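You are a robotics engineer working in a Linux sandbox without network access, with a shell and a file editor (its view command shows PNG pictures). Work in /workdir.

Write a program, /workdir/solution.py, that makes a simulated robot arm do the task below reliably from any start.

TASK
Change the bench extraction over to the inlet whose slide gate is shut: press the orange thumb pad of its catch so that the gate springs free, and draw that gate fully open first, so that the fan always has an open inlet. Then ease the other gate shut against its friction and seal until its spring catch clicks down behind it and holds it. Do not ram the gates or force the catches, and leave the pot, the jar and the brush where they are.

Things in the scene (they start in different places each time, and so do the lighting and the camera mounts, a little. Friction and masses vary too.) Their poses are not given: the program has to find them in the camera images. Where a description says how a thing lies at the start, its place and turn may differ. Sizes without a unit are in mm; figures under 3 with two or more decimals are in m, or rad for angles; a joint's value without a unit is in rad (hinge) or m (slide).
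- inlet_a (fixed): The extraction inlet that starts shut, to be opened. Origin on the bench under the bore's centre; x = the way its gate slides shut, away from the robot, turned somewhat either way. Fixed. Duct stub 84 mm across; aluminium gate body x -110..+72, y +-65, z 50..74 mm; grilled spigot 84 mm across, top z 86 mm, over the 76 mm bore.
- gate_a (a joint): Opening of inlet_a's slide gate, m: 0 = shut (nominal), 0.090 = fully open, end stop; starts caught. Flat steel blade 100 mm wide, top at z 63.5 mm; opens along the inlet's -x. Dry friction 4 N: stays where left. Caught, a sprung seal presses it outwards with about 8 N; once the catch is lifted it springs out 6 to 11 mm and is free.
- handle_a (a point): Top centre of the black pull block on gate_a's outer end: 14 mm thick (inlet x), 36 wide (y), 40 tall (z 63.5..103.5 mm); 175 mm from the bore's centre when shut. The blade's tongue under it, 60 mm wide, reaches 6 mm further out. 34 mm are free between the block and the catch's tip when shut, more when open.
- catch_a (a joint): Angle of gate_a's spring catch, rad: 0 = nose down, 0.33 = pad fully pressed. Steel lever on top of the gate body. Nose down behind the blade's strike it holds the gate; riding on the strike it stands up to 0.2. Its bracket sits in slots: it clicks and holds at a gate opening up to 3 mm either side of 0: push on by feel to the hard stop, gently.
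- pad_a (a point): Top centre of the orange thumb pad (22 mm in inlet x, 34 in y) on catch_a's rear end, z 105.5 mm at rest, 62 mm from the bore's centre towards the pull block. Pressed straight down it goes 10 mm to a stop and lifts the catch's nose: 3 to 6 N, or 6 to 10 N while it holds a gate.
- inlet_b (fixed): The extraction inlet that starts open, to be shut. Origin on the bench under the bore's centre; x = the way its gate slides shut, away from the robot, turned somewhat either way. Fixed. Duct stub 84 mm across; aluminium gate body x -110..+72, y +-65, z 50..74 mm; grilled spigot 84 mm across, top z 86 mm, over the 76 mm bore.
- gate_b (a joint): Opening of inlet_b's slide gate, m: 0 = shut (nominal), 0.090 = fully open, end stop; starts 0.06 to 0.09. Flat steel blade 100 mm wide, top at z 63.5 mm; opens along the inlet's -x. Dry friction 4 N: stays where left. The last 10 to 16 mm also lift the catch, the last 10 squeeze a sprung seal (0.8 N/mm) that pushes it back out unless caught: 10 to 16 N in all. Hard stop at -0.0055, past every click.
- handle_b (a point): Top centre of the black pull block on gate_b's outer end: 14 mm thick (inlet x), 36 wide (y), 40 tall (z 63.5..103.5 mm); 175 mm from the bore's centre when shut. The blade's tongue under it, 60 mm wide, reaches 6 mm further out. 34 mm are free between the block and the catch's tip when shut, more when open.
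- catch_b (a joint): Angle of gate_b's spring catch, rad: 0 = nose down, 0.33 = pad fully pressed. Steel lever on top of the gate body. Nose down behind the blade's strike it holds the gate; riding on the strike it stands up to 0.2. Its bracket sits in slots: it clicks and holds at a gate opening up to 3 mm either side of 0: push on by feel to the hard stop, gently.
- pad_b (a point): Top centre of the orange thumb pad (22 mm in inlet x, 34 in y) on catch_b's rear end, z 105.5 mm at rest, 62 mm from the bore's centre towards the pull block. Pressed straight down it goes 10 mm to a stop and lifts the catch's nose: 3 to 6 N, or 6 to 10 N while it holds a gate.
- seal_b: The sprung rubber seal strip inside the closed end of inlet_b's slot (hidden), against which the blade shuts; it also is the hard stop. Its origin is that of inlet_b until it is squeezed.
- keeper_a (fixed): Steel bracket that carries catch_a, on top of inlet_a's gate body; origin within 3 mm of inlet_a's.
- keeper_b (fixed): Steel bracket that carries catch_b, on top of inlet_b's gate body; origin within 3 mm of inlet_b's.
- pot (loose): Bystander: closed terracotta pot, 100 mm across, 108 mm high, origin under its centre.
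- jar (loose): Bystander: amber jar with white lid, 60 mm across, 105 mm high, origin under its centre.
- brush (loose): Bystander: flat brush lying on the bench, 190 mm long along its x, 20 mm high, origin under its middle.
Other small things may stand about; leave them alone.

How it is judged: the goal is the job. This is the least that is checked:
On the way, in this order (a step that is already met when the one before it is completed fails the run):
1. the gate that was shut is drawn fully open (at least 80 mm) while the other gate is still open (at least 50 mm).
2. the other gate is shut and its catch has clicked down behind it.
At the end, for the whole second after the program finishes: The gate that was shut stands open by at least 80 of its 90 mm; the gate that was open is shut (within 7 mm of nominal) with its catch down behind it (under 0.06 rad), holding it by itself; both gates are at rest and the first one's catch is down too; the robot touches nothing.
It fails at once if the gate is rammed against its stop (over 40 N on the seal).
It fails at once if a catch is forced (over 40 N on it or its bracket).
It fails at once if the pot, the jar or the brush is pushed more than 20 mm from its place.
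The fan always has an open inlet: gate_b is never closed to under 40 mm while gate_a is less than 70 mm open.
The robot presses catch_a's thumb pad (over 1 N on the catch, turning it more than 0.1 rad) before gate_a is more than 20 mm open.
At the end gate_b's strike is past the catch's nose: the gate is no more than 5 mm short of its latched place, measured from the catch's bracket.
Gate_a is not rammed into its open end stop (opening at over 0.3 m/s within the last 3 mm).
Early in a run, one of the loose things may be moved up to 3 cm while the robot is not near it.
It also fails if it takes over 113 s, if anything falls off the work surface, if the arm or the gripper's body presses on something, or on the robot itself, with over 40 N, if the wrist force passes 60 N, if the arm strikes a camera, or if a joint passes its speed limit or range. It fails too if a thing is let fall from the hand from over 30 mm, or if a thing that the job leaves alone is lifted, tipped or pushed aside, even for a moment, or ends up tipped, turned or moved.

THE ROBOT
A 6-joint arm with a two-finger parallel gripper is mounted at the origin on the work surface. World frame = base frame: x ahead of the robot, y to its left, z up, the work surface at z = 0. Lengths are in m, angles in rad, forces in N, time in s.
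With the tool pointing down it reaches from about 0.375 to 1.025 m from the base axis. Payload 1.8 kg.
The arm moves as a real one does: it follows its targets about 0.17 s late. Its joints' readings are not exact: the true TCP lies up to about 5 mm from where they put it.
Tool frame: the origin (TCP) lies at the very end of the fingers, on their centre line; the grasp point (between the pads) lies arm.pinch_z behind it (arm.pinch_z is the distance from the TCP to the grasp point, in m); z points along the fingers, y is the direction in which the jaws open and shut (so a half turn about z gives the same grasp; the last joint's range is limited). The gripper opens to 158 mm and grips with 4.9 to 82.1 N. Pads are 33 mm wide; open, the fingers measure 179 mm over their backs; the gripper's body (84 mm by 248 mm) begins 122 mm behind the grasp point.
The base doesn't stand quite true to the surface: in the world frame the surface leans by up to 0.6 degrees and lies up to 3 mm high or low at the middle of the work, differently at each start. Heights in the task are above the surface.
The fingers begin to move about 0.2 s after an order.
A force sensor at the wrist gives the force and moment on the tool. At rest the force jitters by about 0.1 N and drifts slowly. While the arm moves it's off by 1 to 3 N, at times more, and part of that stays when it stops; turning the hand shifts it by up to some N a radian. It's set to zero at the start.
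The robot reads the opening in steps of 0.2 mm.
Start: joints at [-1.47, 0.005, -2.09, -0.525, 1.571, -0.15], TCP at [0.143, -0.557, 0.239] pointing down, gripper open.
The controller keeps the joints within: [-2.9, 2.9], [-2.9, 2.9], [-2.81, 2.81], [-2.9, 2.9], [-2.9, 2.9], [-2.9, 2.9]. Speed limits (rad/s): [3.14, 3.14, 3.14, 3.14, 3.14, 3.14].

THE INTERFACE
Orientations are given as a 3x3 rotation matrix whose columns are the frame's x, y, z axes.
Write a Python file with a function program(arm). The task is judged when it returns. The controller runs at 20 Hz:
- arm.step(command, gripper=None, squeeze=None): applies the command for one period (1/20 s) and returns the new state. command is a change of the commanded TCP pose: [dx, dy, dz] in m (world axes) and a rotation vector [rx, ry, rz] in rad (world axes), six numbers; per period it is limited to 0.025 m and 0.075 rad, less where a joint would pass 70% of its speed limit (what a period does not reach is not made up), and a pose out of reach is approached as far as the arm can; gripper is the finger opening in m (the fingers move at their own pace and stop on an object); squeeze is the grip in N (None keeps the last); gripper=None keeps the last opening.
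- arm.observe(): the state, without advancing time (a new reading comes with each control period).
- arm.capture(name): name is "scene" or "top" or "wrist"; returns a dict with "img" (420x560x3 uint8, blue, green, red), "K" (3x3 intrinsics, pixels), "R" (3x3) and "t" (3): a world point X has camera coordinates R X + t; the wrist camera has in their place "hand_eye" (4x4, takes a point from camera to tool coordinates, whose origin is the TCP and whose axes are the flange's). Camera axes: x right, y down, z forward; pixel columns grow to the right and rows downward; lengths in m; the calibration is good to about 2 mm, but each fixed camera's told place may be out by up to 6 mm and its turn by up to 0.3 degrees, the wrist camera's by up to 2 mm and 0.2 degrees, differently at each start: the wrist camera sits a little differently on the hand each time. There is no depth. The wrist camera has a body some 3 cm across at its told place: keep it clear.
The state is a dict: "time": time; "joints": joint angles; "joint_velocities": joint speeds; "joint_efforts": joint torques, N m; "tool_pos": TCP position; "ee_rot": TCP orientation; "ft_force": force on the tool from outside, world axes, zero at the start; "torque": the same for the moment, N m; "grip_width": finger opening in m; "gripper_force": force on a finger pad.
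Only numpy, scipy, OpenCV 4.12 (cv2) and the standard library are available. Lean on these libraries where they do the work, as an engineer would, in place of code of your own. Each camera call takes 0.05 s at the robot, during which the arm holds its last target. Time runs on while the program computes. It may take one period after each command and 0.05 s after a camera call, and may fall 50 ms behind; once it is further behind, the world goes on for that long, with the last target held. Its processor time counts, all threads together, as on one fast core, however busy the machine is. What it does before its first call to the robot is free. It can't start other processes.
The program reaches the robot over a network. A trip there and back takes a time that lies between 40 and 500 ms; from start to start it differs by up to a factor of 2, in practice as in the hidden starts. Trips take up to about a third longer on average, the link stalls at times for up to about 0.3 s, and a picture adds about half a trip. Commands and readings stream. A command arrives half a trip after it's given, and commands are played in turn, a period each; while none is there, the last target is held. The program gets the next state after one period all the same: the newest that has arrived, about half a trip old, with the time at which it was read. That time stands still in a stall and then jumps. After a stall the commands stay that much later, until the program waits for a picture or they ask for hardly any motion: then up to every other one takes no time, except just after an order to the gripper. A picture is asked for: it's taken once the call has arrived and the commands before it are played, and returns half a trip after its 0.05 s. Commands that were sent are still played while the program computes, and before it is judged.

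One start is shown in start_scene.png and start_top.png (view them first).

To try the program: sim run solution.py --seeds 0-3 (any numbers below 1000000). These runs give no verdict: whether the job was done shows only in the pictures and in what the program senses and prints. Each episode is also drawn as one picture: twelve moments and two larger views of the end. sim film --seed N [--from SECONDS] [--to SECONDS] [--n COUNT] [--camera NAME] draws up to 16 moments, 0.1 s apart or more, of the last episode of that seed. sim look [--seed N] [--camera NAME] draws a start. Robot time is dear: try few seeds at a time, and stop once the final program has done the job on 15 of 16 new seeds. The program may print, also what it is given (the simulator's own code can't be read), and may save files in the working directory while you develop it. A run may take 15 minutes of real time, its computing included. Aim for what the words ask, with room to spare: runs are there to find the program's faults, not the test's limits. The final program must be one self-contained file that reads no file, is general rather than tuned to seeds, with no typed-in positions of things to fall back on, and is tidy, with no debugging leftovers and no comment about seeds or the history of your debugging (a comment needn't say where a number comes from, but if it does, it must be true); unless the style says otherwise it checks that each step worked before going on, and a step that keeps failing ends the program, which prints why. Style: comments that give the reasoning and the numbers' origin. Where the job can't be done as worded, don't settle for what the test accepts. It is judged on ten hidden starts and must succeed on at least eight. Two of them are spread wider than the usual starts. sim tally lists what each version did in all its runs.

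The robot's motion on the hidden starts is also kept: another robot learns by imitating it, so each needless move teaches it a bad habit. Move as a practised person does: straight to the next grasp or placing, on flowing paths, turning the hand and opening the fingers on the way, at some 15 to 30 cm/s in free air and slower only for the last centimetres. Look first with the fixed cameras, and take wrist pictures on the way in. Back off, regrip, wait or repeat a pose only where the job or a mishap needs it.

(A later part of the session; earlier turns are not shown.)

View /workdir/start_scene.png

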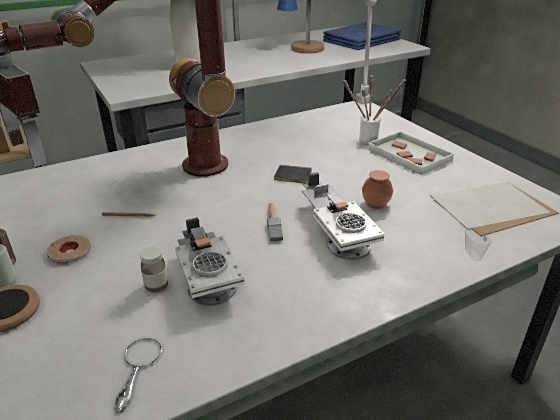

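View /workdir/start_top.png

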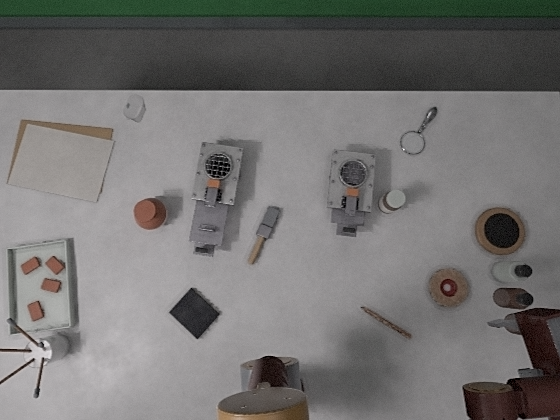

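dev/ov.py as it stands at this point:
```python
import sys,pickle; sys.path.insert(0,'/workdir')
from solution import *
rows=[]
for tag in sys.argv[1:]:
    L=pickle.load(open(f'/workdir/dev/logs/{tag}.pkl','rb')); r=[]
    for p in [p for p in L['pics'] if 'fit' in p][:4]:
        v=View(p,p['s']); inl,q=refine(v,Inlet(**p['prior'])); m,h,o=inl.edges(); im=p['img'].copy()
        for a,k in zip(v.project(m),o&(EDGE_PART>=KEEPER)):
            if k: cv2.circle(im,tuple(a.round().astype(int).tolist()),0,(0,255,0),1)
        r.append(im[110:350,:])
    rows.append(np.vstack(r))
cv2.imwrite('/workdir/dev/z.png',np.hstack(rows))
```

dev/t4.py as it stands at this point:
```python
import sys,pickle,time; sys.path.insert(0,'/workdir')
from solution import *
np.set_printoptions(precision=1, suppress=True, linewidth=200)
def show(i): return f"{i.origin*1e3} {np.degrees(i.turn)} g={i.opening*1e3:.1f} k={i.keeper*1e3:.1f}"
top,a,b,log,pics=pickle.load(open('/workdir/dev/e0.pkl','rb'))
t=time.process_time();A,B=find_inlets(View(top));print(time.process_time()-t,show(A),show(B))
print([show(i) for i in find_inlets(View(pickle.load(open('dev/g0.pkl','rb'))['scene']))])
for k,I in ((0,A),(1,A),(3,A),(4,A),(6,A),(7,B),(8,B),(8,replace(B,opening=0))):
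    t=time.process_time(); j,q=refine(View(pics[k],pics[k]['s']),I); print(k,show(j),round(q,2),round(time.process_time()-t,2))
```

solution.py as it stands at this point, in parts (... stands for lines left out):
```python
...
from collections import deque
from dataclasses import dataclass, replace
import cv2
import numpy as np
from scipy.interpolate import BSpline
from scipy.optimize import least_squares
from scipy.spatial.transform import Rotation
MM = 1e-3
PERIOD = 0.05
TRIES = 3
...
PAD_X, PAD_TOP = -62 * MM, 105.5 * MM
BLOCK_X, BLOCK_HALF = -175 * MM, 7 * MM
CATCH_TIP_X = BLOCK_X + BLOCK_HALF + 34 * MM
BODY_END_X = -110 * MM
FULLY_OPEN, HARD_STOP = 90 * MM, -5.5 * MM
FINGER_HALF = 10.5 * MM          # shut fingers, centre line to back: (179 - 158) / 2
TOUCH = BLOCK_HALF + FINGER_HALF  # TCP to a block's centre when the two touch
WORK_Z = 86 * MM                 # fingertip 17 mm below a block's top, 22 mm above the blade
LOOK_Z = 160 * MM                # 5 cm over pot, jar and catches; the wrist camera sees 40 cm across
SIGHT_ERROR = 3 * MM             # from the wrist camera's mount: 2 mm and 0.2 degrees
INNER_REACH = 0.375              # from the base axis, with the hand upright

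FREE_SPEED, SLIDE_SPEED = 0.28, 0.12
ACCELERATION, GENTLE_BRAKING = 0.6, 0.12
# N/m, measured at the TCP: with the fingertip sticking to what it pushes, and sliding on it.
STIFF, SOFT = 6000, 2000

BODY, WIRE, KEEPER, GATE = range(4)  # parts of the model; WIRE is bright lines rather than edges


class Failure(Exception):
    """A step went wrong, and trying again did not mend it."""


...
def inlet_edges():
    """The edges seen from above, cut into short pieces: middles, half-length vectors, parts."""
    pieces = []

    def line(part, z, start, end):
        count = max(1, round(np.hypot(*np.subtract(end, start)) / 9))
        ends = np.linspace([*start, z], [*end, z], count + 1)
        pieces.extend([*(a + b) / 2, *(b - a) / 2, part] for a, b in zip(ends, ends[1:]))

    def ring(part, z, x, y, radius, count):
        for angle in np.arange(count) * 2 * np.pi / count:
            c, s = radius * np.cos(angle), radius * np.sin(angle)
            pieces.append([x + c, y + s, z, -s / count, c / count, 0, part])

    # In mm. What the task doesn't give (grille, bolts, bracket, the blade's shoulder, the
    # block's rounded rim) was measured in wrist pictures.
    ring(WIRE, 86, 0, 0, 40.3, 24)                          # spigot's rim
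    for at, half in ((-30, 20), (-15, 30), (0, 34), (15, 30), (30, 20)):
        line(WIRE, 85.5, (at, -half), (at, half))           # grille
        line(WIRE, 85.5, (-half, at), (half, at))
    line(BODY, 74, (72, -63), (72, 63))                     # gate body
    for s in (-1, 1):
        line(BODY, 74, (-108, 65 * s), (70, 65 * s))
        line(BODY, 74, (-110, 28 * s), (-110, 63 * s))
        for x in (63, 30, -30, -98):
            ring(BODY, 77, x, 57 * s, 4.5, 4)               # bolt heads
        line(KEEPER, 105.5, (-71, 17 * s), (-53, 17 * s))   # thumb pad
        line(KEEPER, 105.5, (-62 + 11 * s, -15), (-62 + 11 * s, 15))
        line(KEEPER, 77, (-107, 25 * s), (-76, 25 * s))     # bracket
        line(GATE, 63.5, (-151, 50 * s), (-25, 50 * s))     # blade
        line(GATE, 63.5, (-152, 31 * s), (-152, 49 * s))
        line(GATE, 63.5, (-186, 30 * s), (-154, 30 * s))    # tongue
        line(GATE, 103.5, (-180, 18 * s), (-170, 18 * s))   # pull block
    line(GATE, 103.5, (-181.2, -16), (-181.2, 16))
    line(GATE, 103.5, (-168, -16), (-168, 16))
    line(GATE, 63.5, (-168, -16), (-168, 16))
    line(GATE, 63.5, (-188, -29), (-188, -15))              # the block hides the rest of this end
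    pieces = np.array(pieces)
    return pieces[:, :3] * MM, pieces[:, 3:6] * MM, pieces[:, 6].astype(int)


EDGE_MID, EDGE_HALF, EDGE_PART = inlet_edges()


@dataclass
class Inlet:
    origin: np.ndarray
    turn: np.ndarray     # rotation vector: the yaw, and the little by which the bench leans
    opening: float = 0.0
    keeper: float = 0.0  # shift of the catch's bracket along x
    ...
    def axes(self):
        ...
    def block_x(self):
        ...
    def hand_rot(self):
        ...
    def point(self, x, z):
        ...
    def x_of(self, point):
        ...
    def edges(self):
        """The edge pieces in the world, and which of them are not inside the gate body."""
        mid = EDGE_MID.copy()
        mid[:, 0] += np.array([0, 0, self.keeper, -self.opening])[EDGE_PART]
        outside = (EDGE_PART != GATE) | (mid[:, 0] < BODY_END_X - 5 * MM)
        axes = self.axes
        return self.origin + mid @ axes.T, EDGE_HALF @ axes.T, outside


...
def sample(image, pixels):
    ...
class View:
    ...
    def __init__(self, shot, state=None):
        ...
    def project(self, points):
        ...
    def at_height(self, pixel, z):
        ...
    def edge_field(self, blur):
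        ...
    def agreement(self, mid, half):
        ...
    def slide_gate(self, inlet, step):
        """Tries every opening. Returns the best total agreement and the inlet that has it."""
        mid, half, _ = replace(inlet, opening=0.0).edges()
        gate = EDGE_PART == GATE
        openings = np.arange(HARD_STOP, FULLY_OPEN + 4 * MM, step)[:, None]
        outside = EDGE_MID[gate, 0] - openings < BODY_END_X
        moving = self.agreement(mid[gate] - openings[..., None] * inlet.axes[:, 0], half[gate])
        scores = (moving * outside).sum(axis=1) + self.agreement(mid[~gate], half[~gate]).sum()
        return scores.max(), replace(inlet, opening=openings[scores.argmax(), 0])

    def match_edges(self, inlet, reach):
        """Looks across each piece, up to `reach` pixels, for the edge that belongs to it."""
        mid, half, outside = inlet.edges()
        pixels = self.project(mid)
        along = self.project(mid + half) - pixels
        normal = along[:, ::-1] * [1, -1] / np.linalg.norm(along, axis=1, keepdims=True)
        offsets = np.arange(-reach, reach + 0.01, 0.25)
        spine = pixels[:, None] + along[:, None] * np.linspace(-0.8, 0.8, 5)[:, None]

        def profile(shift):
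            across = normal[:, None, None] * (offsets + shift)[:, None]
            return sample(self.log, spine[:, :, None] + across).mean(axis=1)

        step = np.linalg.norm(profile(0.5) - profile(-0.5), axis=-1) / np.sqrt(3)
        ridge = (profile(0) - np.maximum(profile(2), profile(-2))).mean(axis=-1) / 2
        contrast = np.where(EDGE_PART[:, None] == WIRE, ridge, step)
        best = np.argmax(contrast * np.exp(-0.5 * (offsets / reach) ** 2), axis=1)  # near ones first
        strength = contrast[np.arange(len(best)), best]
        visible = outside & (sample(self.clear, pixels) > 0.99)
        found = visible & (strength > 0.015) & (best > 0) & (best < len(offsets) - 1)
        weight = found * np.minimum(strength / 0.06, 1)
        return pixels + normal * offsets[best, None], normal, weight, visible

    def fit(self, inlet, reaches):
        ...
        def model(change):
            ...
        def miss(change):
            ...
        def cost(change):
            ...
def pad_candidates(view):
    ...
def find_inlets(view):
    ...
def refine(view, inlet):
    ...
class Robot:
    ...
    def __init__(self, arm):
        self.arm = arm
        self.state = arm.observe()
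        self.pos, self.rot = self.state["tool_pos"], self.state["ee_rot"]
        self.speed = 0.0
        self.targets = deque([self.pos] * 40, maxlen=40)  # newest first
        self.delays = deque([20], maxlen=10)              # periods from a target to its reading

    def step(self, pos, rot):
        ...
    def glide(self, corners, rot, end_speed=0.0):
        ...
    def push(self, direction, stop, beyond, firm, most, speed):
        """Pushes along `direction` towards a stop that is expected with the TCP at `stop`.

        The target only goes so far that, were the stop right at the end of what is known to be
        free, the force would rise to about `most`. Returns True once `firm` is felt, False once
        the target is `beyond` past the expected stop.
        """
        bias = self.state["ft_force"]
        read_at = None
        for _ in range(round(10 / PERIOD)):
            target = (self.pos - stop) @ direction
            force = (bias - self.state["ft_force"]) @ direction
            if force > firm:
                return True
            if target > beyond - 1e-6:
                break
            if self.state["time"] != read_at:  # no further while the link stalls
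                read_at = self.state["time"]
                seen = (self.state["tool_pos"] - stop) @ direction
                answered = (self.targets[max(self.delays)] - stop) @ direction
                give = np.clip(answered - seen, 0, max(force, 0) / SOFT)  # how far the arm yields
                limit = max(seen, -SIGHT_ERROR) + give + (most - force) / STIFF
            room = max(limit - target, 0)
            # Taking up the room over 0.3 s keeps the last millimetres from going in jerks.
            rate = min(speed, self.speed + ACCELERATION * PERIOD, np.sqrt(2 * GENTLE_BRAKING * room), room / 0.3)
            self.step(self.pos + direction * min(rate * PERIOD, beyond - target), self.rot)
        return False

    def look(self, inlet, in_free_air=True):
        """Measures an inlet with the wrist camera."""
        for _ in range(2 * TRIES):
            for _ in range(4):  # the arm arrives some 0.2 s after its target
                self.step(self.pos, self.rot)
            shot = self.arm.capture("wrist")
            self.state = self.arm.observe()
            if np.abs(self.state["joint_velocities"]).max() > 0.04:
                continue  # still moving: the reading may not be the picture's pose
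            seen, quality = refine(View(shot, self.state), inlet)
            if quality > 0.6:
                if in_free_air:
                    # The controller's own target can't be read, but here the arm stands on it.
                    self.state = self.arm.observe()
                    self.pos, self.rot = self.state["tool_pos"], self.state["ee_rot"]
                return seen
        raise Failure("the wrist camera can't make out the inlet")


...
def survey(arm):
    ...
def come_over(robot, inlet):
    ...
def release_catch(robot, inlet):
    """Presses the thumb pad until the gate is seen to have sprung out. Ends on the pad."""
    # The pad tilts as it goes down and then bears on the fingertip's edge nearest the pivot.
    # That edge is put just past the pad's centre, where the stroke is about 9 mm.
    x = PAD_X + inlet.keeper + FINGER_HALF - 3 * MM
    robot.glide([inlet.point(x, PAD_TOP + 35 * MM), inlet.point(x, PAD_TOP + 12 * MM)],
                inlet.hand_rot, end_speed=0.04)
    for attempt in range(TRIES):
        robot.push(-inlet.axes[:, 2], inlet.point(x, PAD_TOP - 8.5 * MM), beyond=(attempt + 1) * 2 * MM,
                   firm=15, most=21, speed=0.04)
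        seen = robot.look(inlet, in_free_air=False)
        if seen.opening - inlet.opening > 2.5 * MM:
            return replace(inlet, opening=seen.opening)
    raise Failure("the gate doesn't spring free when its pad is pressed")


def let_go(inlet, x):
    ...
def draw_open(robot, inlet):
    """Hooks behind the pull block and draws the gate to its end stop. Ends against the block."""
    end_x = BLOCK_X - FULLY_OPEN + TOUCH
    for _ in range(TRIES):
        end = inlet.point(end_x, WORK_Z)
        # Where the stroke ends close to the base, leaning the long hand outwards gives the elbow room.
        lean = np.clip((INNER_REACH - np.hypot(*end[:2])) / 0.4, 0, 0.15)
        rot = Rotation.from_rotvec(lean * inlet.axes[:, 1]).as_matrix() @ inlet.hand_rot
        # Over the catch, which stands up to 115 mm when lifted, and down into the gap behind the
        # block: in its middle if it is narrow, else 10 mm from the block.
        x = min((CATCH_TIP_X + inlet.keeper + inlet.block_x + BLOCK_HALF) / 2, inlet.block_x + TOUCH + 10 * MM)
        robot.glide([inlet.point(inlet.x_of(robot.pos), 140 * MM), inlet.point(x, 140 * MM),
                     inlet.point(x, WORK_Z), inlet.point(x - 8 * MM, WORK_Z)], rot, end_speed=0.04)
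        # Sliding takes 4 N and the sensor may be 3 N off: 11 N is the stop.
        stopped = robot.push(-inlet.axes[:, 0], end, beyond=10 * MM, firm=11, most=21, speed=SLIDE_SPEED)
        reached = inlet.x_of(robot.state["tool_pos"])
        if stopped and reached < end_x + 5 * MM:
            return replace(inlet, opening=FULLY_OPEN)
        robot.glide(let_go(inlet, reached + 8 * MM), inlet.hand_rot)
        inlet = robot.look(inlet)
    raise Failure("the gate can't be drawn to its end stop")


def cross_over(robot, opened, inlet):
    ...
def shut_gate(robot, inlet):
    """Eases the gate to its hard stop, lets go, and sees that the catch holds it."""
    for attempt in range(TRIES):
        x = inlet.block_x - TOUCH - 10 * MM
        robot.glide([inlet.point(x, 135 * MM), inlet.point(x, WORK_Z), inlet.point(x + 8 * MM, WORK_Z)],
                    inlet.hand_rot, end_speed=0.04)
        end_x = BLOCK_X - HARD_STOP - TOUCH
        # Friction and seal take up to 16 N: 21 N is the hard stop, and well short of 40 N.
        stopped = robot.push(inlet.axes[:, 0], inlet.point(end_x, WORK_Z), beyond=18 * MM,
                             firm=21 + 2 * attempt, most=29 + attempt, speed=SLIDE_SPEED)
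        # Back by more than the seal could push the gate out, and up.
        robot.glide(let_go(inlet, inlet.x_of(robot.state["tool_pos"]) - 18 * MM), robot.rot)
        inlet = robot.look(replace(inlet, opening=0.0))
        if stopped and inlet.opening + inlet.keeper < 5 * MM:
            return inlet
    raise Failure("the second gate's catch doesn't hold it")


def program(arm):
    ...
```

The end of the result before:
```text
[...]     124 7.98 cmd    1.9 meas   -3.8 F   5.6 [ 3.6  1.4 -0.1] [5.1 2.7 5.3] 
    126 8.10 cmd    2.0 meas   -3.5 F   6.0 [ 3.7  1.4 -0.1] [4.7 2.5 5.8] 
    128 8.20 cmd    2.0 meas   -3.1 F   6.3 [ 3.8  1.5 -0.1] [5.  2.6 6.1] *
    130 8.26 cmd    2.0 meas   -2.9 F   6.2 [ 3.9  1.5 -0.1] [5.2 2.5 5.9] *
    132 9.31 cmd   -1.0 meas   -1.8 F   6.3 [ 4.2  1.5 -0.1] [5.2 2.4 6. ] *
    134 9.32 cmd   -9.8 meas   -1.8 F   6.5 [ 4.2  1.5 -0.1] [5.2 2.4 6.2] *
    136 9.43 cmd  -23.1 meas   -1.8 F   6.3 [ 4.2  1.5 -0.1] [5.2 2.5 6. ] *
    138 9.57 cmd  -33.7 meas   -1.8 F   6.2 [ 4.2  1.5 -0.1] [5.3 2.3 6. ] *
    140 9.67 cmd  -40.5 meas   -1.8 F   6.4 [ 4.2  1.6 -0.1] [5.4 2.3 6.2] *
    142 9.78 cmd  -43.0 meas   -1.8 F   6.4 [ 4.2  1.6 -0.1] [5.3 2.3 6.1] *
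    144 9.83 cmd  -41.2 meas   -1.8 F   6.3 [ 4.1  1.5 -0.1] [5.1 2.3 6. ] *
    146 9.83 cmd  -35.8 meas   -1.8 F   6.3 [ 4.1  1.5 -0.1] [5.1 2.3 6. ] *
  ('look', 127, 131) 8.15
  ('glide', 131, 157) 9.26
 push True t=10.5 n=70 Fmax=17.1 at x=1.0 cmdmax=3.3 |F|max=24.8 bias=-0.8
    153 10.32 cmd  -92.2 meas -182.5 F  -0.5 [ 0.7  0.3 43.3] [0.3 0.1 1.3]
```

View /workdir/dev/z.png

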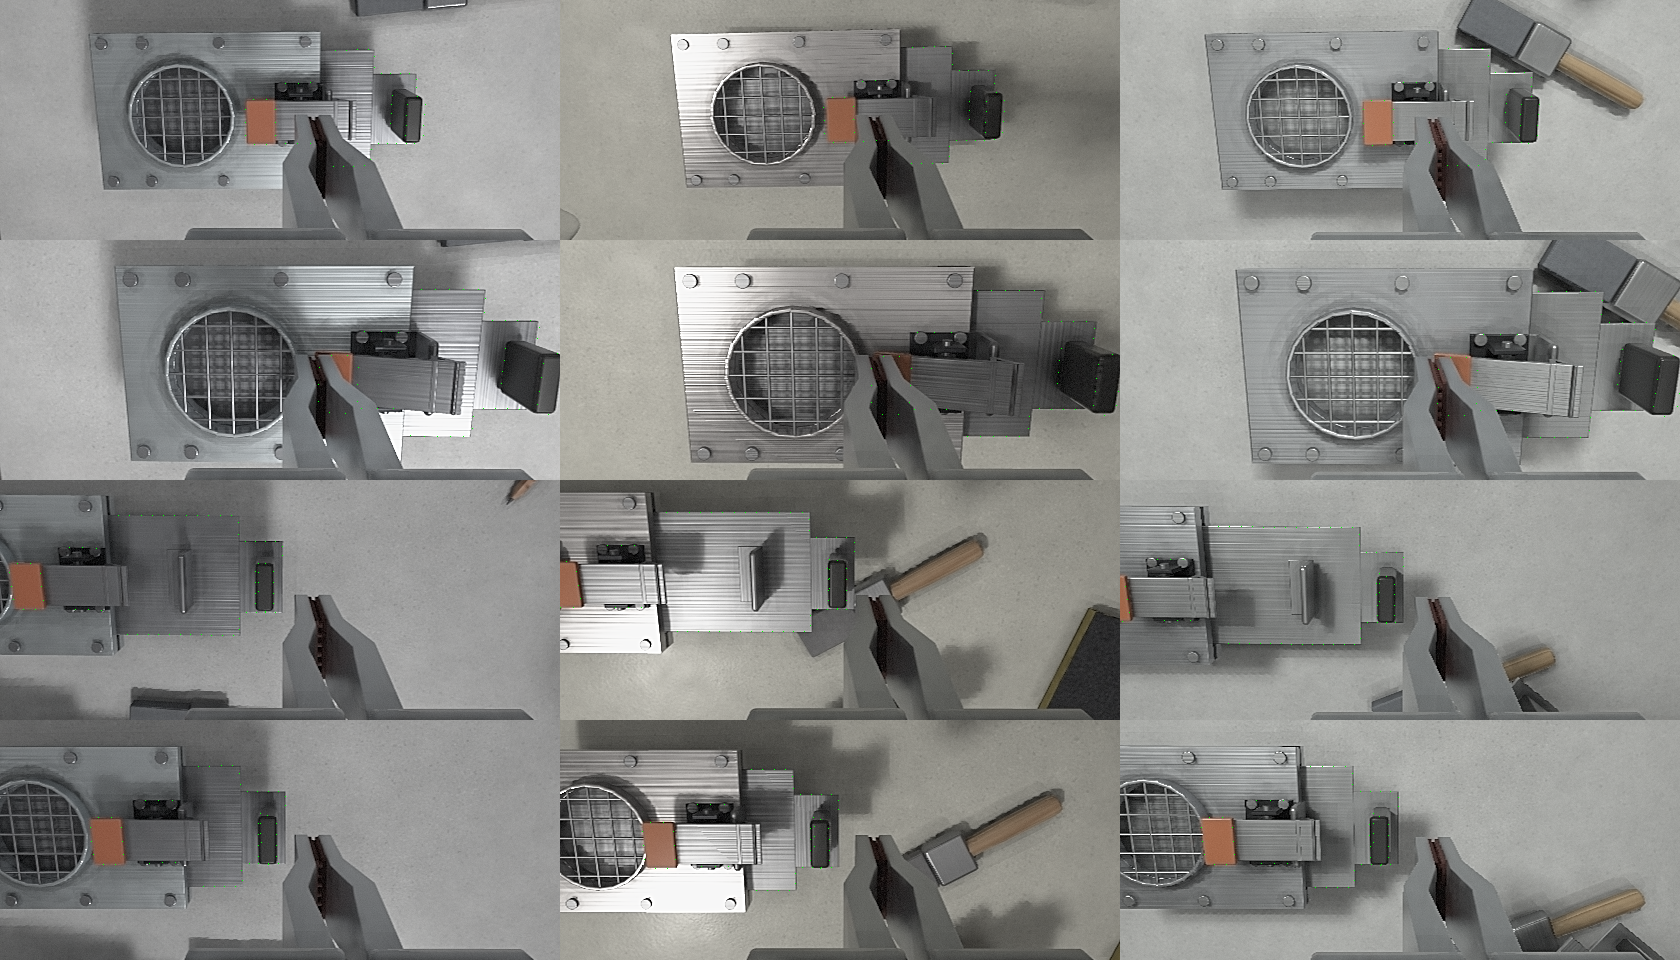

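```bash
cd /workdir; cat > dev/t6.py <<'E'
import sys,pickle,glob; sys.path.insert(0,'/workdir')
from solution import *
np.set_printoptions(precision=1, suppress=True, linewidth=200,floatmode='fixed')
xs=np.abs(EDGE_HALF[:,0])<1e-9
keys=sorted({(int(p),round(m[0]*1e3,1),round(m[2]*1e3,1)) for m,p,x in zip(EDGE_MID,EDGE_PART,xs) if x and (p>=KEEPER or m[0]==-.11)}); print(keys)
for f in sorted(glob.glob('/workdir/dev/logs/*.pkl')):
    L=pickle.load(open(f,'rb')); print(f)
    for p in [p for p in L['pics'] if 'fit' in p]:
        v=View(p,p['s']); j,q=refine(v,Inlet(**p['prior']))
        t,n,wt,vis=v.match_edges(j,6); m=j.edges()[0]; r=np.sum((t-v.project(m))*n,1)
        dx=np.sum((v.project(m+j.axes[:,0]*1e-3)-v.project(m))*n,1)
        o=[]
        for k in keys:
            s=xs&(EDGE_PART==k[0])&(np.abs(EDGE_MID[:,0]*1e3-k[1])<.1)&(np.abs(EDGE_MID[:,2]*1e3-k[2])<.1)&(wt>0)
            o.append(np.median(r[s]/dx[s]) if s.any() else np.nan)
        # finger centre line
        ys=np.arange(-8,8.1,.25)*MM; P=np.array([[[.0155,y,z] for y in ys] for z in np.arange(-10,-34,-2)*MM])@p['s']['ee_rot'].T+p['s']['tool_pos']
        prof=sample(v.log[...,1].copy(),v.project(P)).mean(0); w=np.maximum((prof.max()+prof.min())/2-prof,0)
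        print(f'  g={j.opening*1e3:5.1f} k={j.keeper*1e3:4.1f} z={j.origin[2]*1e3:.1f}',np.array(o),'finger y',round(w@ys/w.sum()*1e3,2))
    S=L['steps']
    for e in L['ev']:
        if e[0]=='push':
            _,a,b,d,stop,r=e; f0=S[a-1][2]['ft_force']
            F=np.array([-(S[i][2]['ft_force']-f0)@d for i in range(a,b+10)]); X=np.array([(S[i][2]['tool_pos']-stop)@d*1e3 for i in range(a,b+10)])
            if d[2]<-.9: i=np.argmax(F>3.5); print('   touch',X[i-1:i+1],end='')
            else: print('  stop',X[F.argmax()].round(1),end='')
    print()
E
python3 dev/t6.py
```

```text
[(0, np.float64(-110.0), np.float64(74.0)), (2, np.float64(-73.0), np.float64(105.5)), (2, np.float64(-51.0), np.float64(105.5)), (3, np.float64(-188.0), np.float64(63.5)), (3, np.float64(-181.2), np.float64(103.5)), (3, np.float64(-168.0), np.float64(63.5)), (3, np.float64(-168.0), np.float64(103.5)), (3, np.float64(-152.0), np.float64(63.5))]
/workdir/dev/logs/18708.pkl
  g=  2.4 k= 1.0 z=-6.3 [-0.2 -1.5  0.2  1.0  1.8 -0.4  1.8  0.1] finger y -0.07
  g=  5.9 k= 4.0 z=-5.4 [ 0.0  0.0  nan -1.0  nan  0.5 -0.1 -1.0] finger y -0.02
  g= 81.9 k= 3.1 z=-5.9 [ 0.0  0.0  nan -0.6  0.2  1.4  0.1 -0.7] finger y 0.16
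  g= -1.9 k= 3.2 z=-4.6 [ 0.0 -0.2 -0.5 -0.1  0.0  2.7 -0.1  0.0] finger y 0.07
   touch [-11.9  -9.7]  stop 1.0  stop -0.5
/workdir/dev/logs/24353.pkl
  g=  1.5 k=-0.2 z=-5.5 [-0.1  nan  0.0  0.2  1.9 -0.3 -1.6  0.0] finger y 1.89
  g=  8.1 k= 0.6 z=-5.1 [ 0.0  nan  nan  1.1  nan -0.2  2.1  0.5] finger y 1.8
  g= 71.6 k= 2.4 z=-4.0 [-0.0  0.0  0.9  0.4  0.0  0.6  0.0 -0.5] finger y 1.57
  g= -0.7 k= 2.0 z=-2.6 [-0.2  0.2 -0.7  0.0  0.3  2.5  0.0 -0.5] finger y 1.63
   touch [-12.3 -10.4]  stop 0.5  stop 0.5
/workdir/dev/logs/39338.pkl
  g= -0.4 k=-0.7 z=-6.0 [ 0.8  0.2 -0.4 -0.4  0.2  1.4 -0.2 -1.2] finger y -0.7
  g=  6.2 k= 0.8 z=-5.1 [ 0.8  0.0  nan  0.5  nan -1.3 -0.4 -0.3] finger y -0.67
  g= 84.5 k= 2.9 z=-7.3 [-2.1  0.0  nan  0.2 -0.2  1.9  0.0 -0.7] finger y -1.14
  g= -1.3 k= 2.5 z=-5.3 [-0.2  0.0  0.0 -0.6  0.4  2.8  0.0 -0.6] finger y -1.17
   touch [-11.2 -10.2]  stop 2.0  stop -2.8
/workdir/dev/logs/46990.pkl
  g=  2.1 k= 0.2 z=-5.0 [0.3 0.2 0.0 0.6 2.1 0.0 0.0 0.6] finger y 0.98
  g=  8.0 k= 1.5 z=-4.0 [ 0.2  nan  nan  0.6  nan -1.0 -0.1  0.3] finger y 1.0
  g= 72.8 k=-2.2 z=-3.5 [-0.2 -0.2  4.2  0.4 -0.4  0.2 -0.2 -0.9] finger y 1.01
  g=  3.0 k=-1.9 z=-4.7 [ 0.4  0.2 -0.5  0.7 -0.4  2.0  0.1 -0.2] finger y 0.95
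   touch [-11.5 -10.0]  stop 0.7  stop 0.7
/workdir/dev/logs/6324.pkl
  g=  2.5 k= 0.5 z=-2.3 [-0.1  nan  0.0  1.2  2.5  0.1 -0.3  0.9] finger y -0.94
  g=  9.1 k= 0.7 z=-1.9 [-0.2  nan  nan  1.6  nan  0.0 -0.2  1.2] finger y -0.71
  g= 65.8 k= 2.3 z=-3.7 [ 0.0  0.0  0.0 -0.2  0.2  0.4  0.0 -0.0] finger y -0.75
  g= -1.5 k= 2.7 z=-2.5 [ 0.2 -0.2  0.7 -0.6  0.1  2.0 -0.2 -0.1] finger y -0.73
   touch [-13.6 -11.0]  stop 0.6  stop 0.9
/workdir/dev/logs/68996.pkl
  g=  3.8 k=-0.5 z=-2.6 [ 0.3  0.2 -0.7  0.2  2.4  0.1 -0.3  0.2] finger y -0.09
  g=  8.4 k=-0.4 z=-1.7 [ 0.2  nan  nan  0.9  nan -0.2  0.1  1.0] finger y -0.04
  g= 61.6 k=-2.2 z=-5.8 [ 0.0 -0.2  1.8 -0.1  0.4  2.0 -0.3 -1.3] finger y -0.13
  g=  3.2 k=-2.4 z=-4.3 [ 0.2  0.2 -0.2  0.1  0.0  2.3  0.2 -0.7] finger y -0.07
   touch [-15.7 -10.0]  stop 1.3  stop 0.4
```

```bash
cd /workdir; cat > dev/ov2.py <<'E'
import sys,pickle; sys.path.insert(0,'/workdir')
from solution import *
r=[]
for tag in sys.argv[1:]:
    L=pickle.load(open(f'/workdir/dev/logs/{tag}.pkl','rb'))
    p=[p for p in L['pics'] if 'fit' in p][2]
    v=View(p,p['s']); inl,q=refine(v,Inlet(**p['prior'])); m,h,o=inl.edges(); im=cv2.resize(p['img'],None,fx=4,fy=4,interpolation=cv2.INTER_CUBIC)
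    for a,k in zip(v.project(m),o):
        if k: cv2.circle(im,tuple(((a+.5)*4-.5).round().astype(int).tolist()),1,(0,255,0),-1)
    r.append(im[480:1240,:560])
cv2.imwrite('/workdir/dev/z.png',np.vstack([np.hstack(r[:3]),np.hstack(r[3:])]))
E
python3 dev/ov2.py 68996 18708 39338 24353 46990 6324
```

View /workdir/dev/z.png

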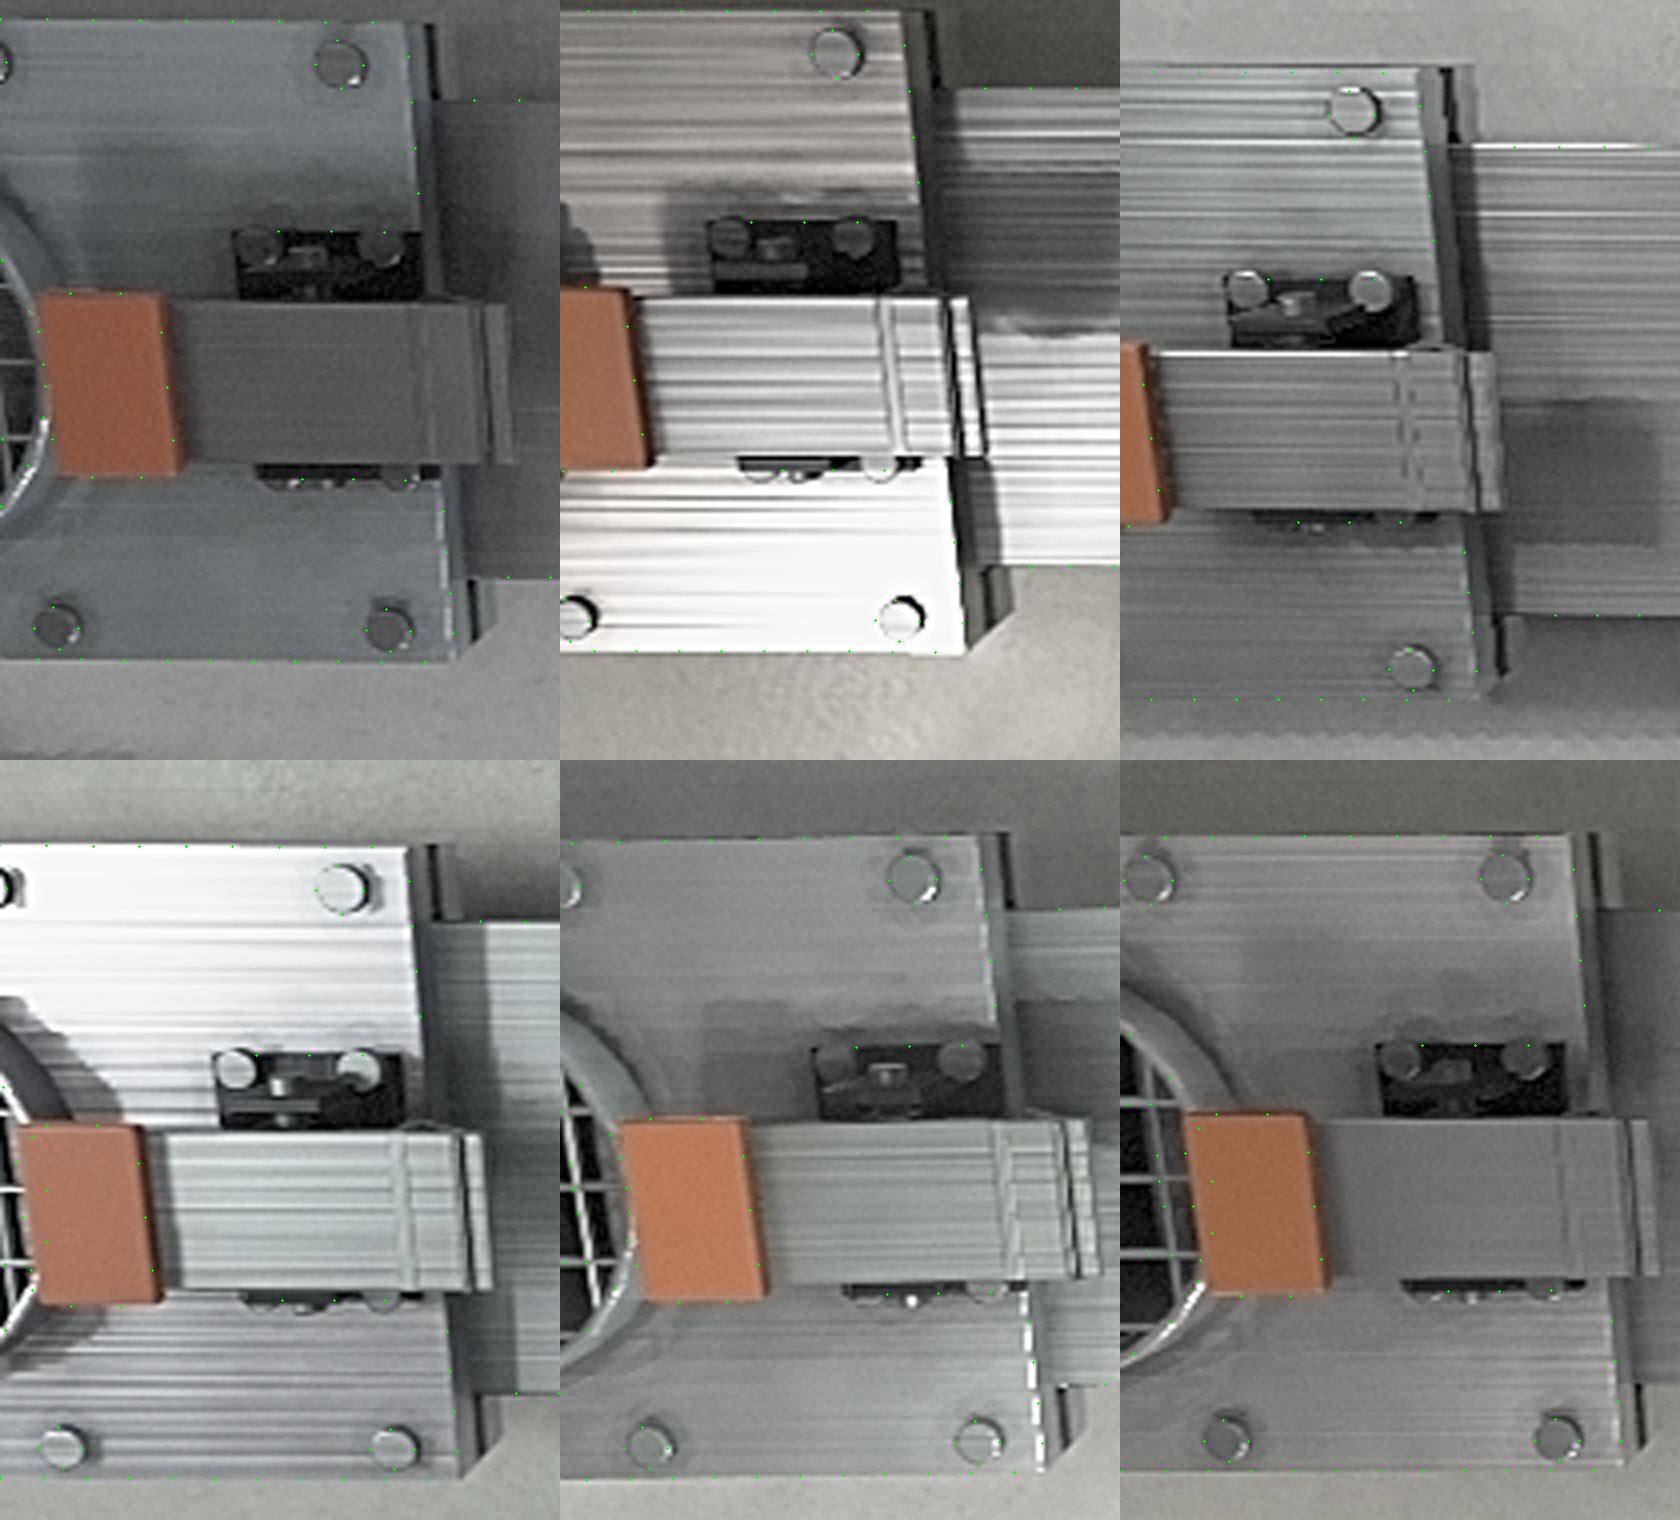

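```bash
cd /workdir; python3 - <<'E'
s=open('solution.py').read()
def rep(a,b,n=1):
    global s
    assert s.count(a)==n,(a,s.count(a)); s=s.replace(a,b)
rep("BODY, WIRE, KEEPER, GATE = range(4)  # parts of the model; WIRE is bright lines rather than edges",
"# Parts of the model. WIRE is thin bright lines rather than edges; BLADE and BLOCK are the gate.\nBODY, WIRE, KEEPER, BLADE, BLOCK = range(5)")
rep("line(GATE, 103.5","line(BLOCK, 103.5",3)
rep("line(GATE, 63.5, (-168, -16)","line(BLOCK, 63.5, (-168, -16)")
s=s.replace("line(GATE, 63.5","line(BLADE, 63.5")
rep("(-25, 50 * s))     # blade","(-25, 50 * s))    # blade"); rep("(-154, 30 * s))    # tongue","(-154, 30 * s))   # tongue"); rep("(-170, 18 * s))   # pull","(-170, 18 * s))  # pull"); rep("(-188, -15))              #","(-188, -15))             #")
rep("EDGE_PART = inlet_edges()\n","EDGE_PART = inlet_edges()\nON_GATE = EDGE_PART >= BLADE\n")
rep("[0, 0, self.keeper, -self.opening]","[0, 0, self.keeper, -self.opening, -self.opening]")
rep("(EDGE_PART != GATE) | (mid","~ON_GATE | (mid")
rep("        gate = EDGE_PART == GATE\n","")
s=s.replace("[gate, 0]","[ON_GATE, 0]").replace("[gate]","[ON_GATE]").replace("[~gate]","[~ON_GATE]")
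rep("        weight = found * np.minimum(strength / 0.06, 1)\n","""        # The block is easy to find, but where its rounded rim shows depends on the light.
        weight = found * np.minimum(strength / 0.06, 1) * np.where(EDGE_PART == BLOCK, 0.3, 1)
""")
rep("""        self.speed = 0.0
        self.targets""","""        self.speed = 0.0
        self.sight_shift = 0.0  # how far along an inlet's x things are felt from where they are seen
        self.targets""")
rep("""                return seen
""","""                return replace(seen, origin=seen.point(self.sight_shift, 0))
""")
rep("""            force = (bias - self.state["ft_force"]) @ direction
            if force > firm:
""","""            seen = (self.state["tool_pos"] - stop) @ direction
            force = (bias - self.state["ft_force"]) @ direction
            if force > (firm if seen > -2 * SIGHT_ERROR else most):  # a bump on the way isn't the stop
""")
rep("""                seen = (self.state["tool_pos"] - stop) @ direction
                answered""","""                answered""")
rep("""PAD_TOP - 8.5 * MM), beyond=(attempt + 1) * 2 * MM,
                   firm=15, most=21, speed=0.04)""","""PAD_TOP - 9.5 * MM), beyond=attempt * 2 * MM,
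                   firm=15, most=24, speed=0.04)""")
rep("""        if seen.opening - inlet.opening > 2.5 * MM:""","""        if seen.opening - inlet.opening > 2 * MM:  # from at most 3 mm open to at least 6""")
rep("""        if stopped and reached < end_x + 5 * MM:
""","""        if stopped and reached < end_x + 5 * MM:
            # The stop's place is known, so it shows the camera's error (contacts yield about 0.7 mm).
            robot.sight_shift = np.clip(reached - end_x + 0.7 * MM, -SIGHT_ERROR, SIGHT_ERROR)
""")
rep("""        if stopped and inlet.opening + inlet.keeper < 5 * MM:""","""        # A caught gate measures about 1 mm from its latched place; the seal pushes a free one on out.
        if stopped and inlet.opening + inlet.keeper < 3.5 * MM:""")
open('solution.py','w').write(s)
E
sed -i 's/p>=KEEPER/p>=KEEPER/' dev/t6.py; python3 dev/t6.py | cut -c1-90 | grep -v touch
cat > dev/t7.py <<'E'
import sys,pickle; sys.path.insert(0,'/workdir')
from solution import *
c=pickle.load(open('/workdir/dev/e0.pkl','rb'))
for name,cam in (('top',c[0]),('scene',c[4][2])):
  out=[]
  for i in range(40):
    f=find_inlets(View(dict(cam,img=cv2.imread(f'dev/{name}/{i}.png')))); out.append([(round(np.degrees(x.turn[2])),round(x.opening*1e3)) for x in f])
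  print(name,out)
E
python3 dev/t7.py
```

```text
[(0, np.float64(-110.0), np.float64(74.0)), (2, np.float64(-73.0), np.float64(105.5)), (2,
/workdir/dev/logs/18708.pkl
  g=  2.4 k= 1.1 z=-6.3 [-0.2 -1.5  0.2  0.8  0.0  1.8 -0.5  1.8] finger y -0.07
  g=  6.8 k= 4.0 z=-5.4 [ 0.0  0.0  nan  0.0 -0.1  nan -1.5  0.8] finger y -0.02
  g= 82.3 k= 3.1 z=-5.5 [ 0.0  0.0  nan  0.0 -0.1  0.8  1.8  0.7] finger y 0.16
  g= -2.0 k= 3.1 z=-4.4 [ 0.0  0.0 -0.5  0.0  0.0  0.0  2.7 -0.2] finger y 0.07
/workdir/dev/logs/24353.pkl
  g=  1.5 k=-0.2 z=-5.5 [-0.1  nan  0.0  0.2  0.0  1.8 -0.3 -1.7] finger y 1.89
  g=  7.7 k= 0.8 z=-5.1 [ 0.0  nan  nan  0.5 -0.1  nan -0.8  1.6] finger y 1.8
  g= 71.6 k= 2.5 z=-4.0 [-0.1  0.0  0.8  0.3 -0.5  0.0  0.6  0.0] finger y 1.57
  g= -0.6 k= 2.2 z=-2.6 [-0.2  0.2 -0.9  0.0 -0.4  0.4  2.5  0.1] finger y 1.63
/workdir/dev/logs/39338.pkl
  g= -0.2 k=-0.7 z=-5.8 [ 0.8  0.2 -0.6 -0.1 -0.8  0.6  1.8  0.1] finger y -0.7
  g=  6.3 k= 0.7 z=-5.1 [ 0.8  0.1  nan  0.7 -0.2  nan -1.1 -0.2] finger y -0.67
  g= 84.4 k= 2.8 z=-7.5 [ 0.0  0.0  nan  0.1 -0.8 -0.4  1.8 -0.2] finger y -1.14
  g= -0.9 k= 2.5 z=-5.3 [-0.1  0.2  0.0 -0.1 -0.2  0.7  3.2  0.5] finger y -1.17
/workdir/dev/logs/46990.pkl
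  g=  1.4 k= 0.1 z=-5.0 [ 0.3  0.2  0.0  0.2  0.0  1.6 -0.6 -0.6] finger y 0.98
  g=  7.5 k= 1.5 z=-4.1 [ 0.2  nan  nan  0.2 -0.1  nan -1.3 -0.6] finger y 1.0
  g= 73.3 k=-2.3 z=-3.6 [-0.2  0.0  4.2  1.0 -0.3  0.0  0.7  0.4] finger y 1.01
  g=  3.2 k=-1.9 z=-4.5 [ 0.4  0.2 -0.5  1.0  0.0  0.0  2.4  0.4] finger y 0.95
/workdir/dev/logs/6324.pkl
  g=  1.3 k= 0.4 z=-2.3 [-0.1  nan  0.0  0.1 -0.2  1.2 -1.0  1.0] finger y -0.94
  g=  7.5 k= 0.7 z=-1.9 [-0.2  nan  nan  0.1 -0.3  nan -1.4 -1.7] finger y -0.71
  g= 66.0 k= 2.3 z=-3.7 [0.0 0.0 0.0 0.0 0.2 0.4 0.6 0.2] finger y -0.75
  g= -1.4 k= 2.6 z=-2.4 [ 0.2  0.0  0.5 -0.4  0.1  0.3  2.2  0.0] finger y -0.73
/workdir/dev/logs/68996.pkl
  g=  3.4 k=-0.6 z=-2.5 [ 0.4  0.2 -0.7  0.0 -0.1  2.1  0.1 -0.6] finger y -0.09
  g=  7.5 k=-0.4 z=-1.7 [ 0.2  nan  nan  0.1  0.1  nan -0.9 -0.8] finger y -0.04
  g= 62.8 k=-2.3 z=-5.5 [0.0 0.0 1.8 1.3 0.0 1.6 3.3 1.1] finger y -0.13
  g=  3.4 k=-2.4 z=-4.3 [ 0.1  0.2 -0.2  0.4 -0.5  0.2  2.6  0.4] finger y -0.07
top [[(-16, -2), (20, 69)], [(18, -2), (-8, 69)], [(-34, -2), (-6, 76)], [(2, 1), (14, 88)], [(-8, -2), (-28, 66)], [(-4, -2), (-12, 84)], [(0, -2), (-6, 78)], [(-36, 4), (-12, 76)], [(-10, -2), (6, 69)], [(28, -2), (26, 76)], [(-28, -2), (6, 84)], [(-10, -2), (-36, 82)], [(-4, 1), (-8, 69)], [(12, -2), (-10, 66)], [(-4, 1), (8, 76)], [(-28, -2), (-16, 84)], [(22, -2), (14, 84)], [(-4, 1), (6, 58)], [(6, -2), (14, 61)], [(-8, -2), (4, 76)], [(2, -2), (18, 78)], [(16, 4), (-22, 84)], [(-18, 4), (-16, 84)], [(0, 1), (-18, 64)], [(-10, -2), (0, 78)], [(-20, -2), (2, 76)], [(8, -2), (-2, 66)], [(-36, 1), (-10, 69)], [(14, -2), (28, 69)], [(-22, -2), (26, 69)], [(18, -2), (-34, 88)], [(-22, -2), (-32, 61)], [(6, 1), (12, 78)], [(4, 4), (-12, 82)], [(2, -2), (26, 88)], [(26, 1), (-18, 64)], [(-4, 1), (-10, 66)], [(-12, 1), (-8, 61)], [(24, 1), (-18, 76)], [(-26, -2), (2, 72)]]
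scene [[(-16, 7), (20, 72)], [(18, 4), (-6, 78)], [(-6, 82)], [(4, 1), (16, 90)], [(-6, 1), (12, 88)], [(-14, 94), (18, 94)], [(2, 7), (-4, 88)], [(-32, 1), (-8, 78)], [(-8, -6), (8, 64)], [(28, -2), (26, 82)], [(10, 94), (12, 94)], [(-36, 94), (-10, 94)], [(-4, 4), (-8, 82)], [(12, 4), (-10, 72)], [(-2, 4), (8, 82)], [(-14, 88), (14, 94)], [(24, 1), (14, 84)], [(0, 1), (8, 58)], [(8, 1), (16, 64)], [(-8, -2), (6, 72)], [(6, 7), (20, 84)], [(18, 4)], [(-20, 1), (-16, 84)], [(0, 4), (-18, 61)], [(-8, 4), (2, 84)], [(-24, 1), (-2, 82)], [(12, -6), (0, 76)], [(-36, 4), (-10, 72)], [(16, 1), (30, 72)], [(-22, 1), (24, 66)], [(16, 1), (-34, 82)], [(-20, 4), (-30, 66)], [(8, 1), (12, 76)], [(6, 1), (2, 46)], [(6, 7), (28, 94)], [(26, 1), (-18, 64)], [(-2, -6), (-8, 61)], [(-14, 1), (-8, 64)], [(28, 4), (-16, 78)], [(-24, -6), (2, 66)]]
```

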